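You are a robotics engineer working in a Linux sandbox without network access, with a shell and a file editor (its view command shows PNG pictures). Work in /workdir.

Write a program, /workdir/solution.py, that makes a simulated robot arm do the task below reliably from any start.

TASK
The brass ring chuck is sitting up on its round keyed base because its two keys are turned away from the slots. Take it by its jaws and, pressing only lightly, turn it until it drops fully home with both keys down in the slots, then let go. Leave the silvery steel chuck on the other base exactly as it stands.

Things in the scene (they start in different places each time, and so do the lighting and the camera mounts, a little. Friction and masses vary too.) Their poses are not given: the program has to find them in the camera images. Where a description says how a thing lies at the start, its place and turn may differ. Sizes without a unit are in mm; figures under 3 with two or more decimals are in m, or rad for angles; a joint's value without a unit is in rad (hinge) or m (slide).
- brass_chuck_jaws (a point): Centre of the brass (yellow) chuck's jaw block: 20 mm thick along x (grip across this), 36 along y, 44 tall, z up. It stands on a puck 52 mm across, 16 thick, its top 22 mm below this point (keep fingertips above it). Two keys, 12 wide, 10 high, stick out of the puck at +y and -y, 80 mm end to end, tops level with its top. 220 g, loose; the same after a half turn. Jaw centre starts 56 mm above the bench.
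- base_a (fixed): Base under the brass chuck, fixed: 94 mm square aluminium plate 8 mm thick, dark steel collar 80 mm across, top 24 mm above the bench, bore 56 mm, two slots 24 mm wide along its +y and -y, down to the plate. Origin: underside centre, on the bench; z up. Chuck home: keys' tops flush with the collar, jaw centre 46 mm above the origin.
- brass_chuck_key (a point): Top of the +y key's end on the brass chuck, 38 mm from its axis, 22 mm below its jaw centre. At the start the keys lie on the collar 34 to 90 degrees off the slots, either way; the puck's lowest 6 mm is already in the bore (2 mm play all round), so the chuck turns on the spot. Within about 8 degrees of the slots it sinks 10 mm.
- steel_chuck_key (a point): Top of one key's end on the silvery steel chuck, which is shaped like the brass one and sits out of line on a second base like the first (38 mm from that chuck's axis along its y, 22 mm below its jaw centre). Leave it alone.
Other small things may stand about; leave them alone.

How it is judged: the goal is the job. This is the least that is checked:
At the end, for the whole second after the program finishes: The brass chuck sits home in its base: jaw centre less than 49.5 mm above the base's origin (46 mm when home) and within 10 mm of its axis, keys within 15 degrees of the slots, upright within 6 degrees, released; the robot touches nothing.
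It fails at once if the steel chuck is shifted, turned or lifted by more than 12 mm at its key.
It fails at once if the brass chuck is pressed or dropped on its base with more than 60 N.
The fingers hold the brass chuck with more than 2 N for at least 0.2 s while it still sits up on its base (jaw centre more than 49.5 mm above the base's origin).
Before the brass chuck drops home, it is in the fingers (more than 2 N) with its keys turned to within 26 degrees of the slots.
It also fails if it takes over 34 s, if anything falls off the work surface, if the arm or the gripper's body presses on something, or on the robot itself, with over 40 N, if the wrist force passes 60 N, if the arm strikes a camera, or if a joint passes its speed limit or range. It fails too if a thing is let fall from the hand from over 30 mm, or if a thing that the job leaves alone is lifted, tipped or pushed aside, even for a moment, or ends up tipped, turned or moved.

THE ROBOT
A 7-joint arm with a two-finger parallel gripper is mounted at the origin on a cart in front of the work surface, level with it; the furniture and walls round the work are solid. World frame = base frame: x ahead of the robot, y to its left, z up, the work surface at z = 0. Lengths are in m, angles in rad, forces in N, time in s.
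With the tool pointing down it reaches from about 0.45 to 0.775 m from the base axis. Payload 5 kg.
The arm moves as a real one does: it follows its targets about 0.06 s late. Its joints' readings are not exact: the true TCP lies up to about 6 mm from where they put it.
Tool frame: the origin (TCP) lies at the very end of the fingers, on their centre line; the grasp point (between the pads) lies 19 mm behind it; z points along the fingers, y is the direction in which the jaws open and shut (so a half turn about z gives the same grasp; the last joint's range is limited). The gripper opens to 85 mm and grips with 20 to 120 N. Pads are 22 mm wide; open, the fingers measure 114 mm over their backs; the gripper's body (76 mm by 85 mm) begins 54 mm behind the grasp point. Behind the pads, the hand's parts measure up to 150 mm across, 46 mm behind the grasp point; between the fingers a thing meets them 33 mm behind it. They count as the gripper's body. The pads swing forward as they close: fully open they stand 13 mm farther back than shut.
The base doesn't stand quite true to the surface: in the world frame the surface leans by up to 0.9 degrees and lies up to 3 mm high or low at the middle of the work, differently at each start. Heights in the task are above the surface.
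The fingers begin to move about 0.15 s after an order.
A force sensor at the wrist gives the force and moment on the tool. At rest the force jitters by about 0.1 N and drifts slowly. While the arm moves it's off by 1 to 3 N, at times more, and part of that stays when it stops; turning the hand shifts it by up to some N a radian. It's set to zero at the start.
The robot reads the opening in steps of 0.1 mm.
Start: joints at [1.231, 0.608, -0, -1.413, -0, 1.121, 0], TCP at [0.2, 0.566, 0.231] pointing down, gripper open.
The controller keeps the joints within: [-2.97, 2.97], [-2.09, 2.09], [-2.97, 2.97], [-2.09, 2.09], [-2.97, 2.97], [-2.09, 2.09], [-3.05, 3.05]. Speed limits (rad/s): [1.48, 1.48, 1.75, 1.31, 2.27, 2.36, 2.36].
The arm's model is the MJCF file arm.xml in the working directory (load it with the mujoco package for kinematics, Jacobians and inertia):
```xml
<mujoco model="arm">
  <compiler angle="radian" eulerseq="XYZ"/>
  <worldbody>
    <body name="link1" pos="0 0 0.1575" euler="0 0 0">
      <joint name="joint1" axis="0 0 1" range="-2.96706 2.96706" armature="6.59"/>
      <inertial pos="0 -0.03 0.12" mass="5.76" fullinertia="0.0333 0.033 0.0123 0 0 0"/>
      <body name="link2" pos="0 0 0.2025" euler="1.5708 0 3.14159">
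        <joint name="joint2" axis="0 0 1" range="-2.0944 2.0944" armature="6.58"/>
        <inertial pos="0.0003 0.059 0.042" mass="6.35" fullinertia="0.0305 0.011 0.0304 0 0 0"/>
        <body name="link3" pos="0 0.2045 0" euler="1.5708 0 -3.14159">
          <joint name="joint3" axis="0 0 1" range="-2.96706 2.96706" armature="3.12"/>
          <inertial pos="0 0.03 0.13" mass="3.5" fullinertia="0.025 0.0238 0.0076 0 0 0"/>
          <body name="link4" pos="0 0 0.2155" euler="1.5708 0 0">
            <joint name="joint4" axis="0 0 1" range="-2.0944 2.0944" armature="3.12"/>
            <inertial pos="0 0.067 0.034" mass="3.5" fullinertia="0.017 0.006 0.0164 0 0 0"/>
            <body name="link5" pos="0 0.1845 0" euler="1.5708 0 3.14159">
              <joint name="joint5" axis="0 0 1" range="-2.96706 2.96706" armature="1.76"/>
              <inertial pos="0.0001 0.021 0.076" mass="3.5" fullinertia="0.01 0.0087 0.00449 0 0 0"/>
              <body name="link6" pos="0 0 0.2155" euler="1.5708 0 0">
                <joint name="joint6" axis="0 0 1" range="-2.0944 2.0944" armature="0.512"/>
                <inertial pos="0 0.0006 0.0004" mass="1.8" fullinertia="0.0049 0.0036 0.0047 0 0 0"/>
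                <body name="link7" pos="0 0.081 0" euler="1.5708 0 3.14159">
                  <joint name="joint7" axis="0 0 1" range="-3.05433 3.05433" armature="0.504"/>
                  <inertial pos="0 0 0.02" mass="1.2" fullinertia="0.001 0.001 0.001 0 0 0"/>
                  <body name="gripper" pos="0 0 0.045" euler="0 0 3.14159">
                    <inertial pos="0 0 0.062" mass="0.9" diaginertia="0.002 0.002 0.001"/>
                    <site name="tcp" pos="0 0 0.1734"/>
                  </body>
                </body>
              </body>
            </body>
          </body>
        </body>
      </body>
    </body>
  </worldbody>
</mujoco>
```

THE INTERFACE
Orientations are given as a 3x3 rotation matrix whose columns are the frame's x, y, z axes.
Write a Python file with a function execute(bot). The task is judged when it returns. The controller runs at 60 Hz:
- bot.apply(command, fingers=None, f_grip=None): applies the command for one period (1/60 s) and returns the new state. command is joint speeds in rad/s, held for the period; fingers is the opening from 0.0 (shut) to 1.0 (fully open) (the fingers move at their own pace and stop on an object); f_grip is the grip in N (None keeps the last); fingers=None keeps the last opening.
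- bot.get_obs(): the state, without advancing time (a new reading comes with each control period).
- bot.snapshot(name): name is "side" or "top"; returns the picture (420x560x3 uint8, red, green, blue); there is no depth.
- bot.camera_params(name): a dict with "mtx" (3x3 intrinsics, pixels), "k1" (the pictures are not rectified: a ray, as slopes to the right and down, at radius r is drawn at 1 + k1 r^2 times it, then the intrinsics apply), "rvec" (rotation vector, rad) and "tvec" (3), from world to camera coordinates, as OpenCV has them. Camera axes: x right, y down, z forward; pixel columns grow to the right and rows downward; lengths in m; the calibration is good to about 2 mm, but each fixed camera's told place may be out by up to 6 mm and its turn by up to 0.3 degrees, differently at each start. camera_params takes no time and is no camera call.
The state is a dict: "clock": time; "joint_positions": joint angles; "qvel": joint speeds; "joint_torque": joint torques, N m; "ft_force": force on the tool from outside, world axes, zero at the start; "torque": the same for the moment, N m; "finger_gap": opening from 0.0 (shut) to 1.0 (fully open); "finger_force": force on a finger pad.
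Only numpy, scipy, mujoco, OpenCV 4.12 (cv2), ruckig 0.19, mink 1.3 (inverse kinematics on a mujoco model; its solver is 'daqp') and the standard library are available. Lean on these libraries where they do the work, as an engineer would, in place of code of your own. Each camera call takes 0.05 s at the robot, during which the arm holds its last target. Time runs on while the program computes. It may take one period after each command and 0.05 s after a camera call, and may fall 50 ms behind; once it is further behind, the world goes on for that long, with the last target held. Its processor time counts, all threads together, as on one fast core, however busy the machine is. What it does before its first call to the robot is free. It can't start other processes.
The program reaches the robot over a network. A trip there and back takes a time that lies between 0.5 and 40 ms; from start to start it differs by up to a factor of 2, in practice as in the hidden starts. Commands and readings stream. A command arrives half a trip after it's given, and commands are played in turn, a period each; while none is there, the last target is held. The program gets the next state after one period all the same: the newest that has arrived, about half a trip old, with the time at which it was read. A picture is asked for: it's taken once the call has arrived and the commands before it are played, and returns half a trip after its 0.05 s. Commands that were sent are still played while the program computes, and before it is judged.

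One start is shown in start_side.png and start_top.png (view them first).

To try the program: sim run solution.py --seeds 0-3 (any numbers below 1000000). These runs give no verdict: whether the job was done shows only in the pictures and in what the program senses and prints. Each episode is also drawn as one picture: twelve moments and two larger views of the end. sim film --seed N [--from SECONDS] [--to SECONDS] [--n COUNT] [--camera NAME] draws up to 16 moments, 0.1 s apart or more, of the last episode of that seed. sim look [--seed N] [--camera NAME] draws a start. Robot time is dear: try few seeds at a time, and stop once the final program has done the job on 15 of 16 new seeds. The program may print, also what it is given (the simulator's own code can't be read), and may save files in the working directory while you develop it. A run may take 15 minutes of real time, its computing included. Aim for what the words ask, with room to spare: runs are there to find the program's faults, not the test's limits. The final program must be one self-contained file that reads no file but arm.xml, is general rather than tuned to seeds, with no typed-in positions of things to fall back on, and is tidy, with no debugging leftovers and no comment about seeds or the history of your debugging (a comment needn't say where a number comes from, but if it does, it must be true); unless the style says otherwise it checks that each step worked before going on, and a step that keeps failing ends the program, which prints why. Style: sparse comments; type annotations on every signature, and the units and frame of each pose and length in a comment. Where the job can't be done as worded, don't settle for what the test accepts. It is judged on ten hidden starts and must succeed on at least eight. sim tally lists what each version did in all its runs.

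View /workdir/start_side.png

View /workdir/start_top.png

```bash
cd /workdir; ls -la; sim --help; sim run --help; sim look --help; nproc; python -V
```

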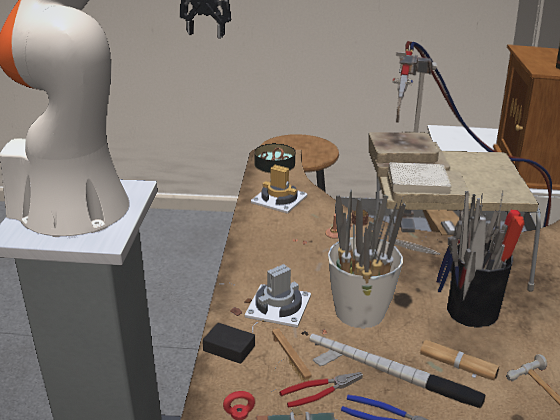

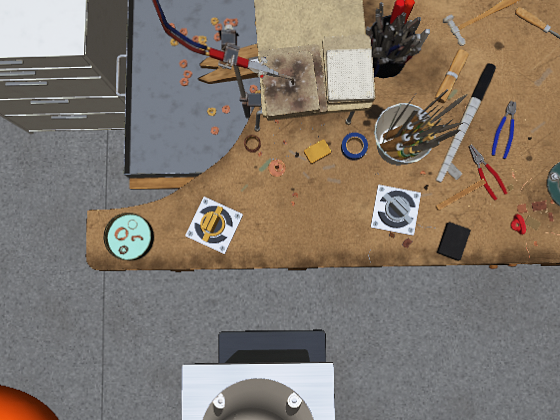

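```text
total 724
drwxr-xr-x  3 agent agent   4096 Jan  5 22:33 .
drwxr-xr-x 23 root  root    4096 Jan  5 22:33 ..
-rw-r--r--  1 agent agent   2247 Jan  1  1970 arm.xml
drwxr-xr-x  2 agent agent   4096 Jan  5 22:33 pics
-rw-r--r--  1 agent agent 341187 Jan  1  1970 start_side.png
-rw-r--r--  1 agent agent 379077 Jan  1  1970 start_top.png
usage: sim [-h] {run,look,film,tally} ...

positional arguments:
  {run,look,film,tally}

options:
  -h, --help            show this help message and exit
usage: sim run [-h] [--seeds SEEDS] [--film] program

positional arguments:
  program

options:
  -h, --help     show this help message and exit
  --seeds SEEDS
  --film
usage: sim look [-h] [--seed SEED] [--camera CAMERA]

options:
  -h, --help       show this help message and exit
  --seed SEED
  --camera CAMERA
4
Python 3.13.15
```

```bash
cd /workdir; sim look --seed 1; sim look --seed 2 --camera top; ls pics; cat > grab.py <<'E'
import numpy as np, cv2, pickle, glob, os, time
def execute(bot):
    d={}
    for n in ("top","side"):
        d[n]=bot.snapshot(n); d[n+"_p"]=bot.camera_params(n)
    d["top2"]=bot.snapshot("top")
    d["obs"]=bot.get_obs()
    os.makedirs("data",exist_ok=True)
    k="%08d"%int(abs(d["top_p"]["tvec"][0])*1e9%1e8)
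    pickle.dump(d,open(f"data/{k}.pkl","wb"))
    print(k,d["top_p"],d["side_p"],d["obs"])
E
sim run grab.py --seeds 0-1; sim tally; ls data
```

```text
picture: /workdir/pics/look_1.png
picture: /workdir/pics/look_2.png
look_1.png
look_2.png
seed 0: ran (1.45 s)
  peaks (forces smoothed over 0.04 s; joint_speed as a share of its limit): {'wrist_N': 0.03, 'joint_speed': 0.0}
  printed:
    63720664 {'mtx': array([[635.95548625,   0.        , 288.54997561],
           [  0.        , 635.95548625, 206.09152944],
           [  0.        ,   0.        ,   1.        ]]), 'k1': -0.05833343333372086, 'rvec': array([ 2.1582331 , -2.15335741,  0.12377762]), 'tvec': array([-0.06372066,  0.47735421,  1.32473891])} {'mtx': array([[685.46013917,   0.        , 278.56084399],
           [  0.        , 685.46013917, 216.11617188],
           [  0.        ,   0.        ,   1.        ]]), 'k1': -0.22059827454443387, 'rvec': array([ 2.06268255,  0.0438239 , -0.05449596]), 'tvec': array([-0.44618996,  0.01627538,  1.44263156])} {'clock': 0.15, 'joint_positions': array([ 1.23100333e+00,  6.07791364e-01,  3.50668835e-06, -1.41320035e+00,
            3.46063718e-06,  1.12059664e+00, -1.04928476e-06]), 'qvel': array([-2.36063583e-03, -1.44028366e-03, -3.64555423e-03, -1.42736008e-03,
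            8.01167133e-04, -4.42373721e-05, -2.07433414e-03]), 'joint_torque': array([-1.81898657e-01, -5.82991516e+01, -5.94923409e-01,  2.37478930e+01,
           -6.67613630e-01,  3.85325089e-02, -1.88590053e-03]), 'ft_force': array([ 0.00146636,  0.05688866, -0.02023947]), 'torque': array([-0.00942012, -0.00494741,  0.00377461]), 'finger_force': 0.0, 'finger_gap': 1.0003747072599531}
seed 1: ran (1.46 s)
  peaks (forces smoothed over 0.04 s; joint_speed as a share of its limit): {'wrist_N': 0.02, 'joint_speed': 0.0}
  printed:
    71413869 {'mtx': array([[635.95548625,   0.        , 288.54997561],
           [  0.        , 635.95548625, 206.09152944],
           [  0.        ,   0.        ,   1.        ]]), 'k1': -0.05833343333372086, 'rvec': array([ 2.16065263, -2.2019211 ,  0.09948879]), 'tvec': array([-0.07141387,  0.44570181,  1.33334477])} {'mtx': array([[685.46013917,   0.        , 278.56084399],
           [  0.        , 685.46013917, 216.11617188],
           [  0.        ,   0.        ,   1.        ]]), 'k1': -0.22059827454443387, 'rvec': array([ 2.10295611,  0.06418968, -0.06843312]), 'tvec': array([-0.44608295, -0.01506859,  1.45733591])} {'clock': 0.1583, 'joint_positions': array([ 1.23099479e+00,  6.07807393e-01,  2.97140376e-06, -1.41319980e+00,
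            1.17708825e-06,  1.12060070e+00,  5.58965935e-07]), 'qvel': array([ 0.00176659,  0.00152398,  0.00374777,  0.00381511, -0.00184098,
            0.00028983,  0.00363299]), 'joint_torque': array([-6.67788494e-01, -5.78641260e+01, -8.21961741e-01,  2.39173735e+01,
           -6.90684585e-01,  6.60760498e-03, -5.07612901e-03]), 'ft_force': array([ 4.92325421e-05,  8.88811225e-02, -2.08738802e-02]), 'torque': array([0.00346783, 0.00079331, 0.00503652]), 'finger_force': 0.0, 'finger_gap': 1.0003747072599531}
2 run
version 1, grab.py: 2 runs, on seeds 0-1; peak wrist force 0 N, highest fall 0 mm, largest shift of a thing to be left alone 0 mm
The program as it stands hasn't run.
63720664.pkl
71413869.pkl
```

View /workdir/pics/look_1.png

View /workdir/pics/look_2.png

```bash
cd /workdir; ls pics; file pics/*; python -c "
import mujoco;print(mujoco.__version__)"; python -c "import matplotlib"
```

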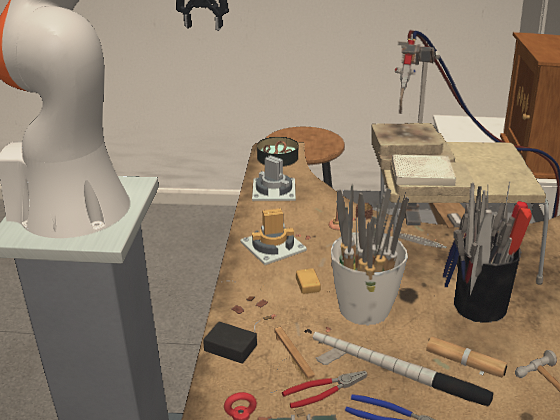

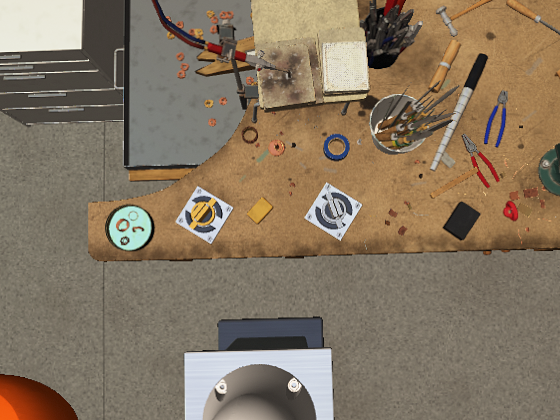

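```text
look_1.png
look_2.png
3.10.0
bash: file: command not found
Traceback (most recent call last):
  File "<string>", line 1, in <module>
    import matplotlib
ModuleNotFoundError: No module named 'matplotlib'
```

```bash
cd /workdir; mkdir -p looks; for s in 0 1 2 3 4 5 6 7 8 9 10 11; do for c in top side; do sim look --seed $s --camera $c >/dev/null; cp pics/look_$s.png looks/${c}_$s.png; done; done
cat > z.py <<'E'
import cv2,numpy as np,pickle
ims=[cv2.imread(f"looks/top_{s}.png")[110:290,90:500] for s in range(12)]
cv2.imwrite("pics/m.png",np.vstack([np.hstack(ims[i:i+3]) for i in range(0,12,3)]))
ims=[cv2.imread(f"looks/side_{s}.png")[130:370,190:400] for s in range(12)]
cv2.imwrite("pics/m2.png",np.vstack([np.hstack(ims[i:i+6]) for i in range(0,12,6)]))
def c(f,x,y,r=40): return cv2.resize(cv2.imread(f)[y-r:y+r,x-r:x+r],(480,480),interpolation=cv2.INTER_CUBIC)
cv2.imwrite("pics/z.png",np.vstack([np.hstack([c("start_top.png",214,224),c("start_top.png",396,208),c("looks/top_2.png",204,213)]),np.hstack([c("start_side.png",279,190),c("start_side.png",279,295),c("looks/side_1.png",273,235)])]))
d=pickle.load(open("data/63720664.pkl","rb"))
print(np.std(d["top"].astype(float)-d["top2"]), np.std(d["top"][...,::-1].astype(float)-cv2.imread("looks/top_0.png")))
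E
python z.py
```

View /workdir/pics/m.png

View /workdir/pics/m2.png

View /workdir/pics/z.png

```text
cp: cannot stat 'pics/look_0.png': No such file or directory
cp: cannot stat 'pics/look_0.png': No such file or directory
[ WARN:0@0.006] global loadsave.cpp:275 findDecoder imread_('looks/top_0.png'): can't open/read file: check file path/integrity
Traceback (most recent call last):
  File "/workdir/z.py", line 2, in <module>
    ims=[cv2.imread(f"looks/top_{s}.png")[110:290,90:500] for s in range(12)]
         ~~~~~~~~~~~~~~~~~~~~~~~~~~~~~~~~^^^^^^^^^^^^^^^^
TypeError: 'NoneType' object is not subscriptable
```

```text
The path /workdir/pics/m.png does not exist. Please provide a valid path.
```

```text
The path /workdir/pics/m2.png does not exist. Please provide a valid path.
```

```text
The path /workdir/pics/z.png does not exist. Please provide a valid path.
```

```bash
cd /workdir; for c in top side; do f=$(sim look --seed 0 --camera $c); echo $f; cp ${f#picture: } looks/${c}_0.png; done; python z.py
```

View /workdir/pics/m.png

View /workdir/pics/m2.png

View /workdir/pics/z.png

```text
picture: /workdir/pics/look_27.png
picture: /workdir/pics/look_28.png
0.9461424074241682 0.0
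```

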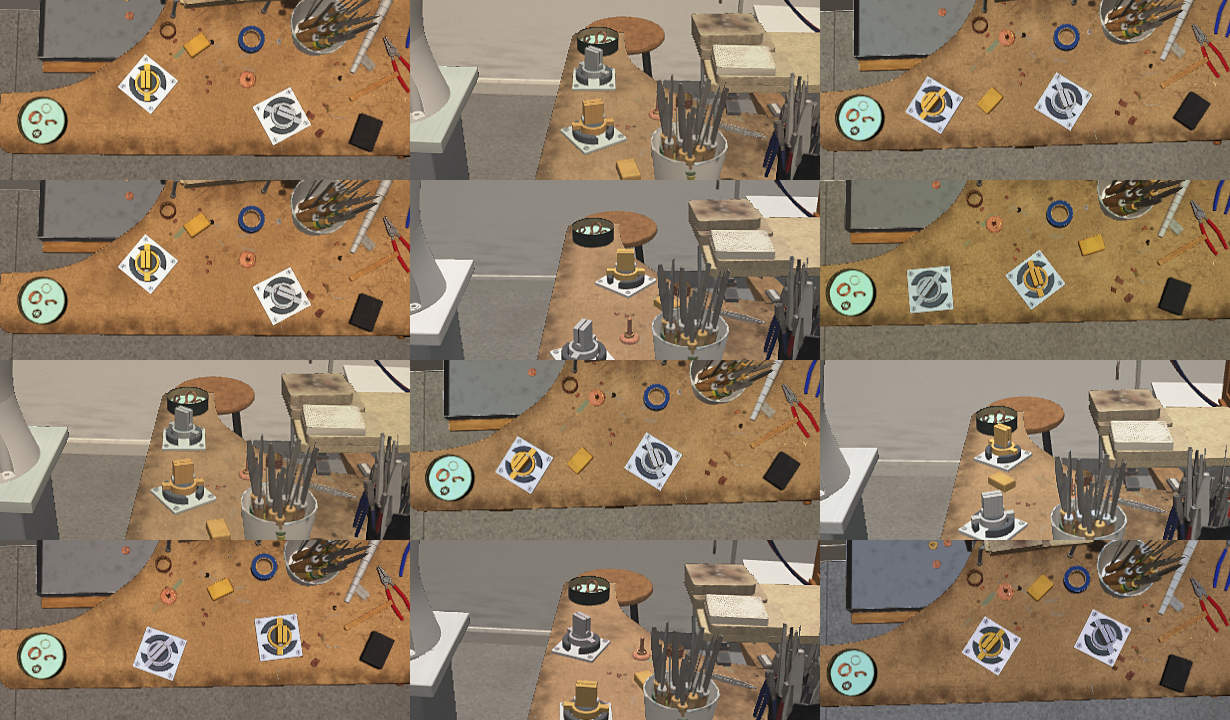

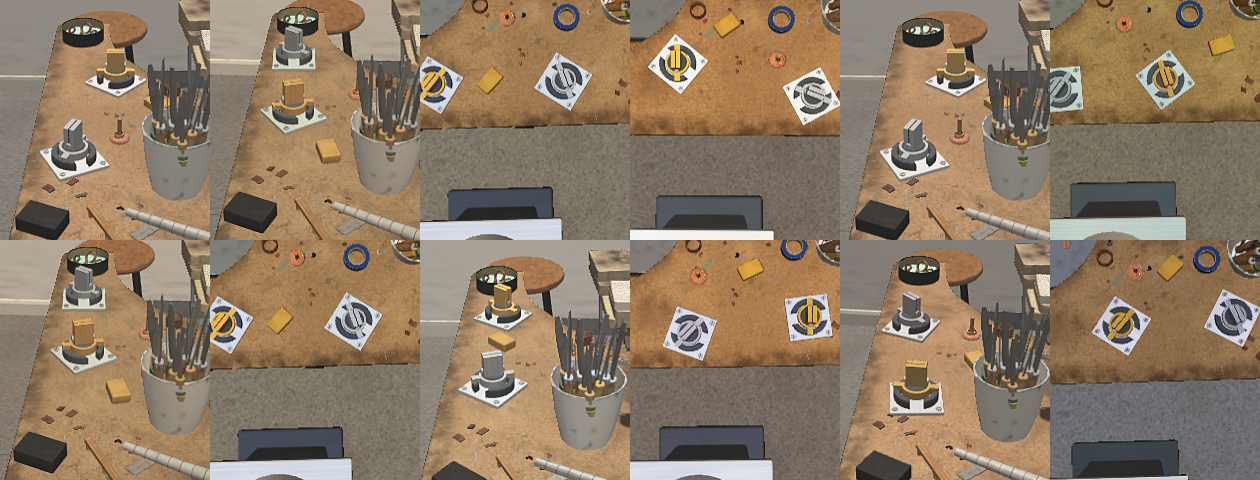

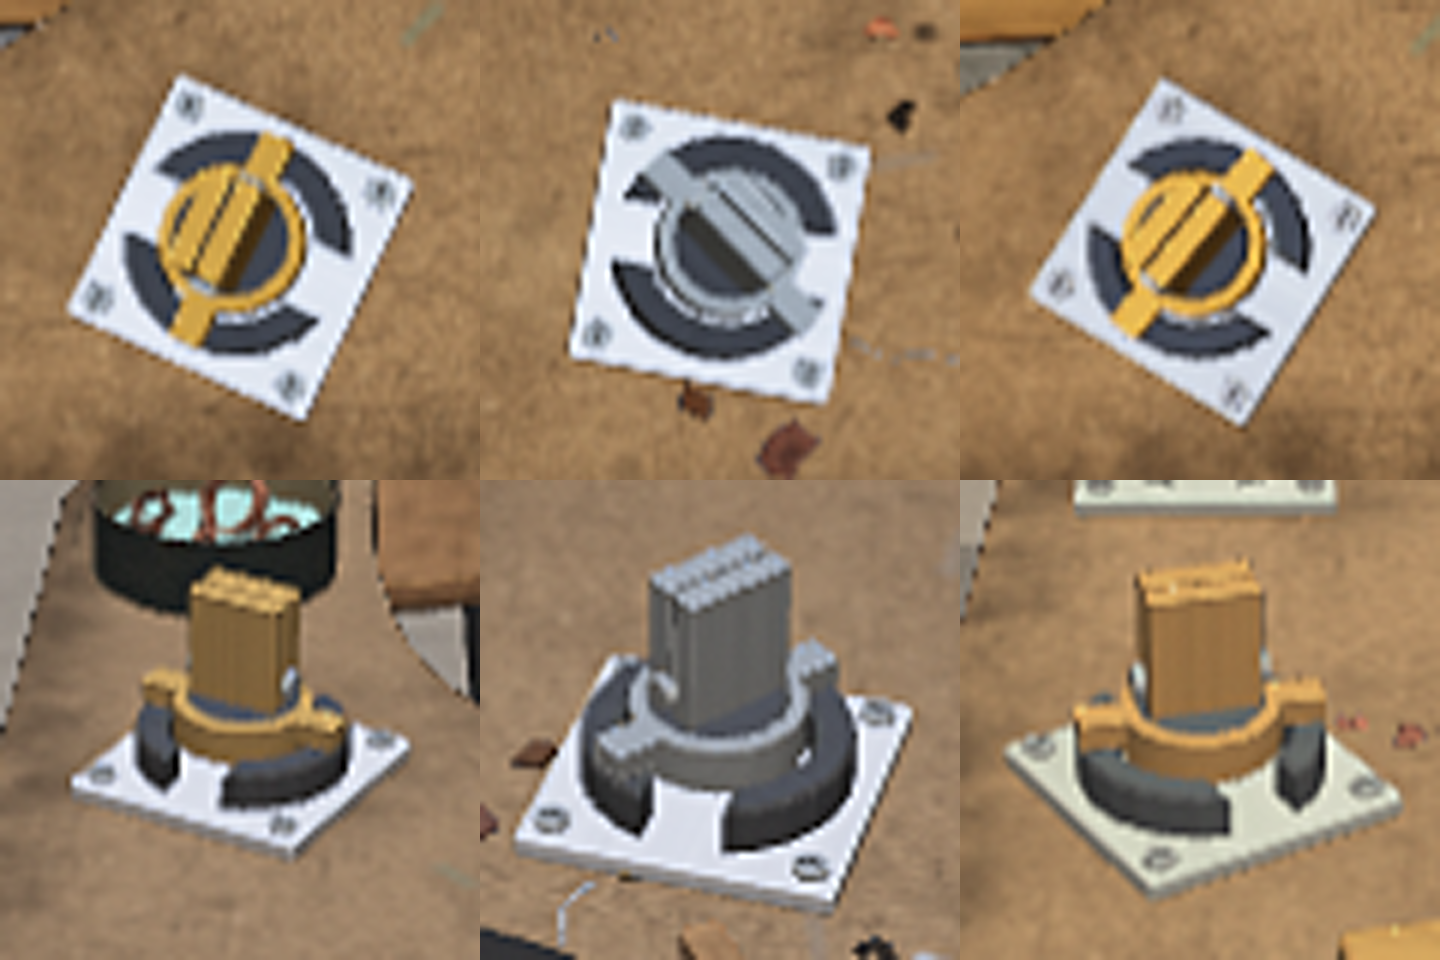

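```bash
cd /workdir; rm looks/*; for s in $(seq 0 29); do f=$(sim look --seed $s --camera top); mv ${f#picture: } looks/top_$s.png; done
cat > z.py <<'E'
import cv2,numpy as np,pickle,glob
ims=[cv2.imread(f"looks/top_{s}.png")[100:280,130:470] for s in range(30)]
cv2.imwrite("pics/m.png",np.vstack([np.hstack(ims[i:i+5]) for i in range(0,30,5)]))
for f in glob.glob("data/*.pkl"):
    d=pickle.load(open(f,"rb"))
    for n in("top_p","side_p"):
        R=cv2.Rodrigues(d[n]["rvec"])[0]; print(n,-R.T@d[n]["tvec"],R[2])
E
python z.py
```

View /workdir/pics/m.png

```text
top_p [ 0.31382158 -0.07165719  1.37231258] [ 0.12092696  0.00666143 -0.99263906]
side_p [ 0.52837922 -1.2368467   0.68670359] [-0.05758526  0.87955139 -0.47230636]
top_p [ 0.33020508 -0.06976902  1.36662182] [ 0.08434266 -0.0074413  -0.99640902]
side_p [ 0.55469252 -1.22549146  0.71661141] [-0.07525779  0.85829841 -0.50760231]
```

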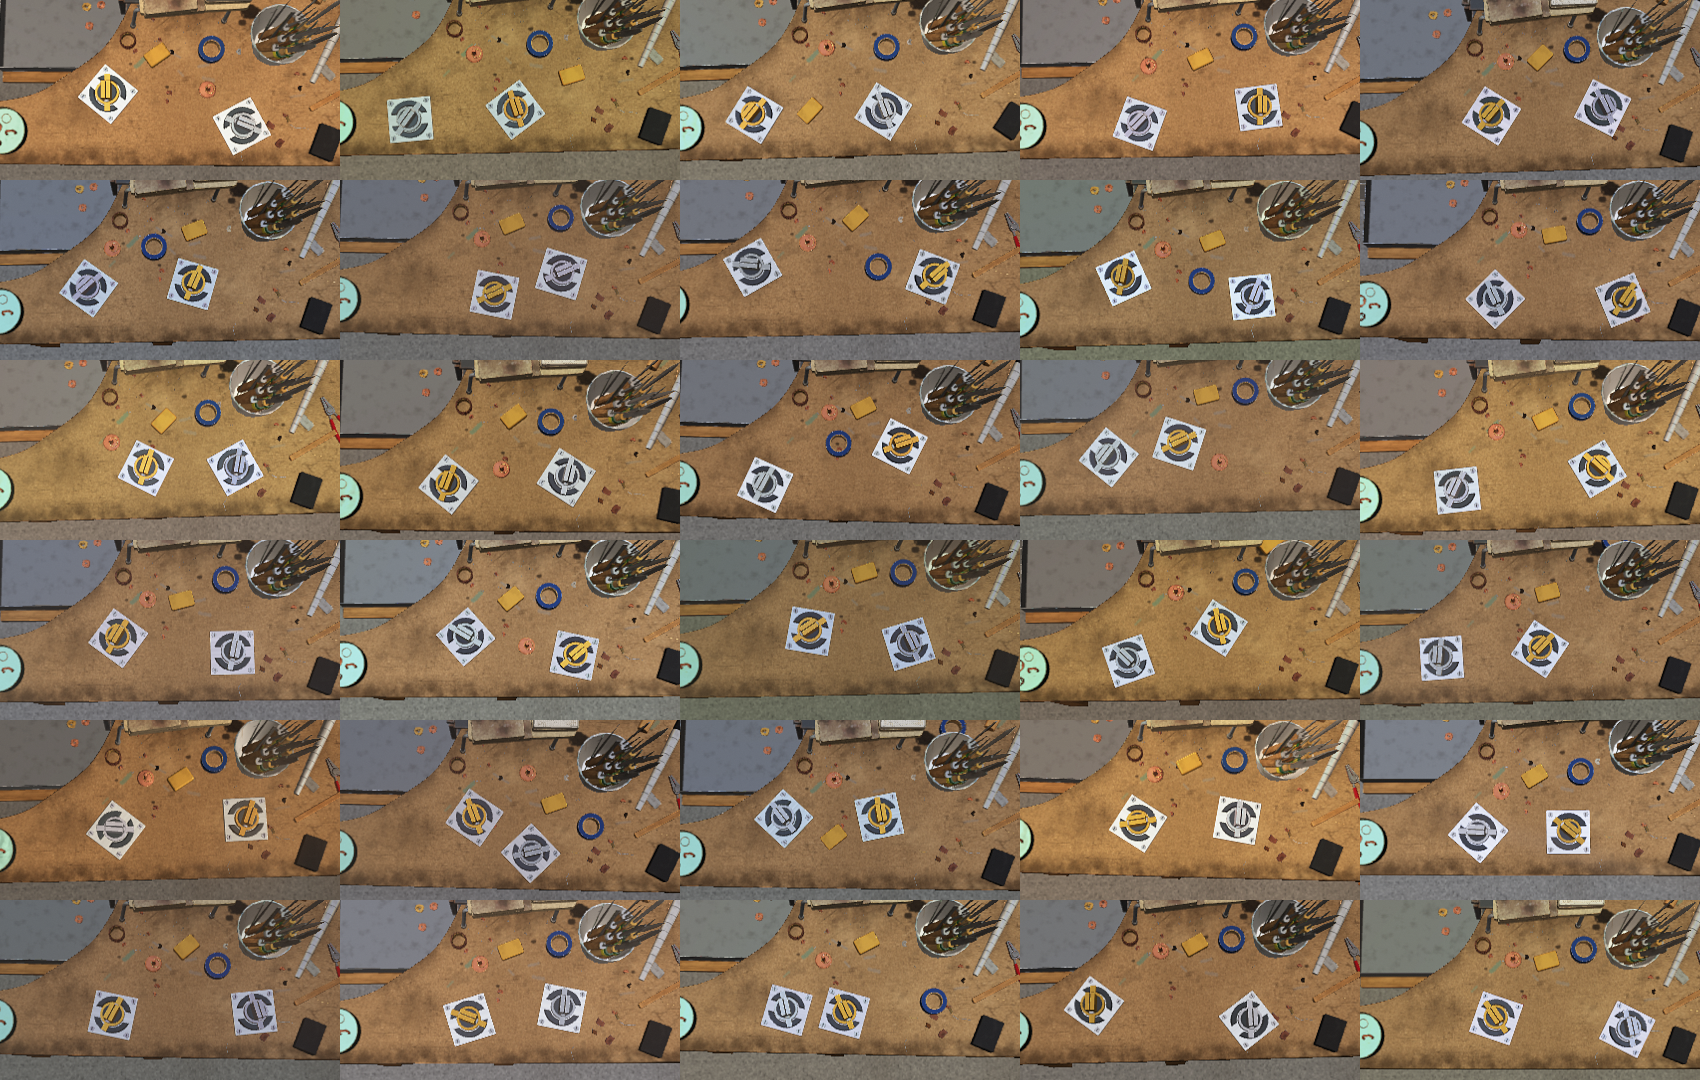

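```bash
cd /workdir; cat > p_vision.py <<'E'
"""Turn the brass chuck on its keyed base until it sinks home.

Lengths are in m, angles in rad, forces in N and times in s. Poses are in the world frame
unless a comment says otherwise; a yaw is the turn of a thing's x axis about world z.
"""
from typing import Any, NamedTuple

import cv2
import mujoco
import numpy as np
from ruckig import InputParameter, Ruckig, Trajectory
from scipy.spatial.transform import Rotation

cv2.setNumThreads(1)

# Base, m, in its own frame.
PLATE_HALF, PLATE_TOP = 0.047, 0.008
COLLAR_RADIUS, BORE_RADIUS, COLLAR_TOP, SLOT_HALF = 0.040, 0.028, 0.024, 0.012
# Chuck, m, in its own frame.
PUCK_RADIUS, FACE_RADIUS = 0.026, 0.021
KEY_HALF, KEY_HEIGHT = (0.006, 0.040), 0.010
JAW_HALF, JAW_HEIGHT = (0.010, 0.018), 0.044
SINK = 0.010  # m along world z, from sitting up to home

SEARCH_X, SEARCH_Y = (0.36, 0.84), (-0.50, 0.50)  # m, world: the bench within reach


class StepFailed(Exception):
    pass


class Sighting(NamedTuple):
    base: np.ndarray  # base axis (x, y), m, world
    chuck: np.ndarray  # chuck axis (x, y), m, world
    base_yaw: float  # rad, world, to within a half turn
    chuck_yaw: float  # rad, world, to within a half turn
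    misfit: float  # share of the picture's variance that the model leaves unexplained


def wrap_half(angle: float) -> float:
    """The angle (rad) brought within a quarter turn of zero by half turns."""
    return (angle + np.pi / 2) % np.pi - np.pi / 2


def rot2(angle: float) -> np.ndarray:
    c, s = np.cos(angle), np.sin(angle)
    return np.array([[c, -s], [s, c]])


def rectangle(half_x: float, half_y: float) -> np.ndarray:
    return np.array([[1, 1], [-1, 1], [-1, -1], [1, -1]]) * [half_x, half_y]


def arc(radius: float, start: float, end: float, count: int) -> np.ndarray:
    angles = np.linspace(start, end, count)
    return radius * np.c_[np.cos(angles), np.sin(angles)]


class View:
    """A picture with its calibration."""

    def __init__(self, image: np.ndarray, params: dict[str, Any]) -> None:
        self.image = image.astype(np.float32)
        self.mtx, self.k1 = np.asarray(params["mtx"]), params["k1"]
        self.rotation = cv2.Rodrigues(np.asarray(params["rvec"], float))[0]  # world to camera
        self.shift = np.ravel(params["tvec"])  # m, camera frame

    def project(self, xy: np.ndarray, z: float) -> np.ndarray:
        """Pixels of the points xy at height z (m, world)."""
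        cam = xy @ self.rotation[:, :2].T + z * self.rotation[:, 2] + self.shift
        ray = cam[..., :2] / cam[..., 2:]
        ray = ray * (1 + self.k1 * np.sum(ray**2, axis=-1, keepdims=True))
        return ray @ self.mtx[:2, :2].T + self.mtx[:2, 2]


def find_brass_base(view: View) -> tuple[np.ndarray, float]:
    """Rough axis (x, y; m, world) and yaw (rad) of the base that carries the yellow chuck."""
    cell = 0.002  # m
    grid = np.stack(np.meshgrid(np.arange(*SEARCH_X, cell), np.arange(*SEARCH_Y, cell)), axis=-1)
    pixels = view.project(grid, (PLATE_TOP + COLLAR_TOP) / 2).astype(np.float32)
    plan = cv2.remap(view.image, pixels, None, cv2.INTER_LINEAR)
    blue = np.ascontiguousarray(plan[..., 2])

    half = 36  # cells
    offsets = np.stack(np.meshgrid(*[np.arange(-half, half + 1) * cell] * 2), axis=-1)
    radius = np.linalg.norm(offsets, axis=-1)
    yaws = np.arange(18) * np.pi / 18
    scores = []
    for yaw in yaws:
        local = np.abs(offsets @ rot2(yaw))  # m, base frame
        slot = (local[..., 0] < SLOT_HALF) & (radius > BORE_RADIUS)
        bare_plate = (local.max(axis=-1) < PLATE_HALF) & ((radius > COLLAR_RADIUS) | slot)
        scores.append(cv2.matchTemplate(blue, bare_plate.astype(np.float32), cv2.TM_CCOEFF_NORMED))
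    best, best_yaw = np.max(scores, axis=0), yaws[np.argmax(scores, axis=0)]

    bases = []
    for _ in range(2):
        _, score, _, (col, row) = cv2.minMaxLoc(best)
        cv2.circle(best, (col, row), half, -1.0, -1)
        r, g, b = plan[row:row + 2 * half + 1, col:col + 2 * half + 1][radius < BORE_RADIUS].T
        yellow = np.mean((b < 0.6 * r) & (b < 0.75 * g) & (r > 70))
        if score > 0.45 and yellow > 0.2:
            bases.append((yellow, grid[row + half, col + half], best_yaw[row, col]))
    if not bases:
        raise StepFailed("no base with a brass chuck is in view")
    return max(bases, key=lambda base: base[0])[1:]


class ModelFit:
    """Compares a drawing of the base and chuck with a patch of a picture.

    A pose is (base x, base y, chuck x, chuck y, base yaw, chuck yaw), m and rad, world.
    """

    HALF, ZOOM = 42, 4  # half the patch's width in pixels; supersampling
    STEPS = np.array([0.0007, 0.0007, 0.0007, 0.0007, 0.02, 0.02])
    PLATE, COLLAR, BRASS, FACE, JAW, SHADES = 1, 3, 5, 7, 9, 14

    def __init__(self, view: View, centre: np.ndarray, sunk: float) -> None:
        """centre: rough base axis (x, y; m, world); sunk: how far the chuck is down, m."""
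        self.view, self.puck_top = view, COLLAR_TOP + KEY_HEIGHT - sunk
        middle = np.round(view.project(centre, COLLAR_TOP))
        self.corner, self.size = middle - self.HALF, 2 * self.HALF + 1
        patch = [cv2.getRectSubPix(channel, (self.size, self.size), tuple(middle))
                 for channel in cv2.split(view.image)]
        self.inside = np.hypot(*(np.indices((self.size, self.size)) - self.HALF)) < self.HALF - 4
        self.colours = np.dstack(patch)[self.inside].astype(float)
        index = np.arange(self.size**2).reshape(self.size, self.size) * self.SHADES
        self.bins = np.kron(index, np.ones((self.ZOOM, self.ZOOM), int))

    def draw(self, pose: np.ndarray) -> np.ndarray:
        """Supersampled picture of shade numbers, painted from the bottom up."""
        canvas = np.zeros(self.bins.shape, np.uint8)
        eye = -(self.view.rotation.T @ self.view.shift)[:2]  # m, world

        def fill(pixels: np.ndarray, shade: int) -> None:
            fine = (pixels - self.corner + 0.5) * self.ZOOM - 0.5
            cv2.fillPoly(canvas, [np.round(fine * 16).astype(np.int32)], shade, shift=4)

        def prism(outline: np.ndarray, bottom: float, top: float, shade: int) -> None:
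            low, high = self.view.project(outline, bottom), self.view.project(outline, top)
            normals = (outline - np.roll(outline, 1, axis=0)) @ rot2(np.pi / 2)
            for i in np.flatnonzero((np.sum(normals * (eye - outline), axis=1) > 0) & (top > bottom)):
                side = shade + 1 + (int(i) if shade == self.JAW else 0)
                fill(np.array([low[i - 1], low[i], high[i], high[i - 1]]), side)
            fill(high, shade)

        base, chuck, top = pose[:2], pose[2:4], self.puck_top
        base_axes, chuck_axes = rot2(pose[4]).T, rot2(pose[5]).T
        outer, inner = np.arccos(SLOT_HALF / COLLAR_RADIUS), np.arccos(SLOT_HALF / BORE_RADIUS)
        collar = np.r_[arc(COLLAR_RADIUS, -outer, outer, 11), arc(BORE_RADIUS, inner, -inner, 9)]
        circle = arc(1.0, 0.0, 2 * np.pi, 21)[:-1]
        prism(base + rectangle(PLATE_HALF, PLATE_HALF) @ base_axes, 0.0, PLATE_TOP, self.PLATE)
        prism(base + collar @ base_axes, PLATE_TOP, COLLAR_TOP, self.COLLAR)
        prism(base - collar @ base_axes, PLATE_TOP, COLLAR_TOP, self.COLLAR)
        prism(chuck + PUCK_RADIUS * circle, COLLAR_TOP, top, self.BRASS)
        prism(chuck + rectangle(*KEY_HALF) @ chuck_axes, top - KEY_HEIGHT, top, self.BRASS)
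        prism(chuck + PUCK_RADIUS * circle, top, top, self.BRASS)
        prism(chuck + FACE_RADIUS * circle, top, top, self.FACE)
        prism(chuck + rectangle(*JAW_HALF) @ chuck_axes, top, top + JAW_HEIGHT, self.JAW)
        return canvas

    def residual(self, pose: np.ndarray) -> np.ndarray:
        """Picture minus drawing, with each shade given its best colour."""
        counts = np.bincount((self.bins + self.draw(pose)).ravel(), minlength=self.size**2 * self.SHADES)
        cover = counts.reshape(-1, self.SHADES)[self.inside.ravel()] / self.ZOOM**2
        palette = np.linalg.solve(cover.T @ cover + 1e-2 * np.eye(self.SHADES), cover.T @ self.colours)
        return (self.colours - cover @ palette).ravel()

    def misfit(self, pose: np.ndarray) -> float:
        return float(np.mean(self.residual(pose) ** 2) / np.mean(np.var(self.colours, axis=0)))

    def refine(self, pose: np.ndarray, rounds: int) -> np.ndarray:
        """Gauss-Newton, with difference steps wider than the drawing's pixels."""
        for _ in range(rounds):
            slopes = [(self.residual(pose + d) - self.residual(pose - d)) / 2 for d in np.diag(self.STEPS)]
            step = np.linalg.lstsq(np.transpose(slopes), -self.residual(pose), rcond=None)[0]
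            pose = pose + np.clip(step, -4, 4) * self.STEPS
            if np.abs(step).max() < 0.08:
                break
        return pose


def sight_chuck(view: View, sunk: float) -> Sighting:
    """Find the brass chuck in the top view, taking it to be `sunk` m below its starting height."""
    centre, base_yaw = find_brass_base(view)
    fit = ModelFit(view, centre, sunk)
    guesses = [np.r_[centre, centre, base_yaw + quarter, yaw]
               for quarter in (0.0, np.pi / 2) for yaw in np.arange(18) * np.pi / 18]
    pose = fit.refine(min(guesses, key=fit.misfit), 10)
    seen = Sighting(pose[:2], pose[2:4], pose[4], pose[5], fit.misfit(pose))
    if seen.misfit > 0.3 or np.linalg.norm(seen.chuck - seen.base) > 0.005:
        raise StepFailed(f"the chuck doesn't look as it should (misfit {seen.misfit:.2f})")
    return seen
E
cat > tv.py <<'E'
from p_vision import *
import pickle,time
P=pickle.load(open("data/63720664.pkl","rb"))["top_p"]
out=[]
for s in range(30):
    im=cv2.imread(f"looks/top_{s}.png"); v=View(im[...,::-1],P); t=time.process_time()
    S=sight_chuck(v,0); t=time.process_time()-t
    print(s,(S.base*1e3).round(1),((S.chuck-S.base)*1e3).round(1),np.degrees([S.base_yaw,wrap_half(S.chuck_yaw-S.base_yaw)]).round(1),round(S.misfit,3),round(t,2))
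    f=ModelFit(v,S.base,0); c=f.draw(np.r_[S.base,S.chuck,S.base_yaw,S.chuck_yaw]); x,y=f.corner.astype(int)
    p=cv2.resize(im[y:y+f.size,x:x+f.size],c.shape,interpolation=cv2.INTER_CUBIC)
    e=(c!=np.roll(c,1,0))|(c!=np.roll(c,1,1)); p[e]=(0,0,255); out.append(p[30:-30,30:-30])
cv2.imwrite("pics/m.png",np.vstack([np.hstack(out[i:i+6]) for i in range(0,30,6)]))
E
OMP_NUM_THREADS=1 OPENBLAS_NUM_THREADS=1 python tv.py
```

View /workdir/pics/m.png

```text
0 [507.2  48. ] [0.5 0. ] [140.9 -49.9] 0.119 0.33
1 [473. -98.] [-0.2 -0.4] [37.4 70.8] 0.144 0.31
2 [461.6 120.4] [-0.   0.2] [149.   82.5] 0.181 0.3
3 [ 478.3 -234.3] [-0.2 -0.2] [ 7.4 82.3] 0.176 0.31
4 [459.6  -3.1] [ 0.4 -0.2] [148.1  82.1] 0.097 0.31
5 [ 485.5 -135.5] [ 1.  -0.3] [163.6  83.3] 0.191 0.31
6 [462.  -52.9] [ 0.3 -0. ] [168.7  35.9] 0.146 0.32
7 [ 501.8 -265.2] [-0.4 -1.3] [158.9  62.8] 0.157 0.31
8 [497.8  57.4] [0.9 0.1] [24.9 55.2] 0.136 0.32
9 [ 451.5 -286.3] [ 0.5 -0.1] [21.6 35. ] 0.184 0.18
10 [476.1 -34.3] [ 0.2 -0.8] [153.6 -81.7] 0.186 0.29
11 [441.6  46. ] [ 0.6 -0. ] [141.9 -72.2] 0.128 0.24
12 [ 524.1 -194.2] [ 0.9 -0.8] [152.4  46.9] 0.196 0.29
13 [530.  -62.7] [-0. -0.] [162.2  43.9] 0.091 0.29
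14 [ 475.7 -231.3] [ 0.9 -0.3] [ 30.7 -73.8] 0.12 0.3
15 [498.1  25.8] [0.8 0.4] [144.  -84.1] 0.087 0.22
16 [ 460.9 -225. ] [ 0.6 -0.5] [168.1  51.7] 0.204 0.27
17 [5.133e+02 4.000e-01] [-0.1 -0.3] [170.7  44. ] 0.116 0.25
18 [ 520.7 -148.7] [ 1.1 -0.1] [147.2 -44.9] 0.211 0.3
19 [ 474.8 -107.7] [ 0.8 -0.4] [146.3  79.6] 0.175 0.3
20 [ 496.1 -249.6] [-0.1 -0.7] [ 2.8 68.4] 0.232 0.3
21 [499.5  -9.5] [ 0.5 -0.5] [145.6 -35. ] 0.178 0.3
22 [ 501.2 -149.3] [ 0.6 -0.4] [11.7 87.4] 0.173 0.23
23 [486.3  25.6] [ 0.1 -0.6] [147.8  41. ] 0.157 0.29
24 [ 467.7 -168.9] [0.1 0.3] [  0.1 -40.8] 0.12 0.3
25 [460.8  36.9] [-0.  -0.6] [168.6  73.6] 0.17 0.29
26 [451.3   1.3] [0.7 0.4] [ 17.6 -38.9] 0.141 0.28
27 [465.7 -73.9] [ 0.4 -0.5] [164.8 -50.2] 0.261 0.28
28 [481.8 121.6] [ 0.4 -0.1] [143.9 -54.6] 0.1 0.27
29 [454.3 -13.6] [0.7 0.3] [161.4 -36.8] 0.134 0.28
```

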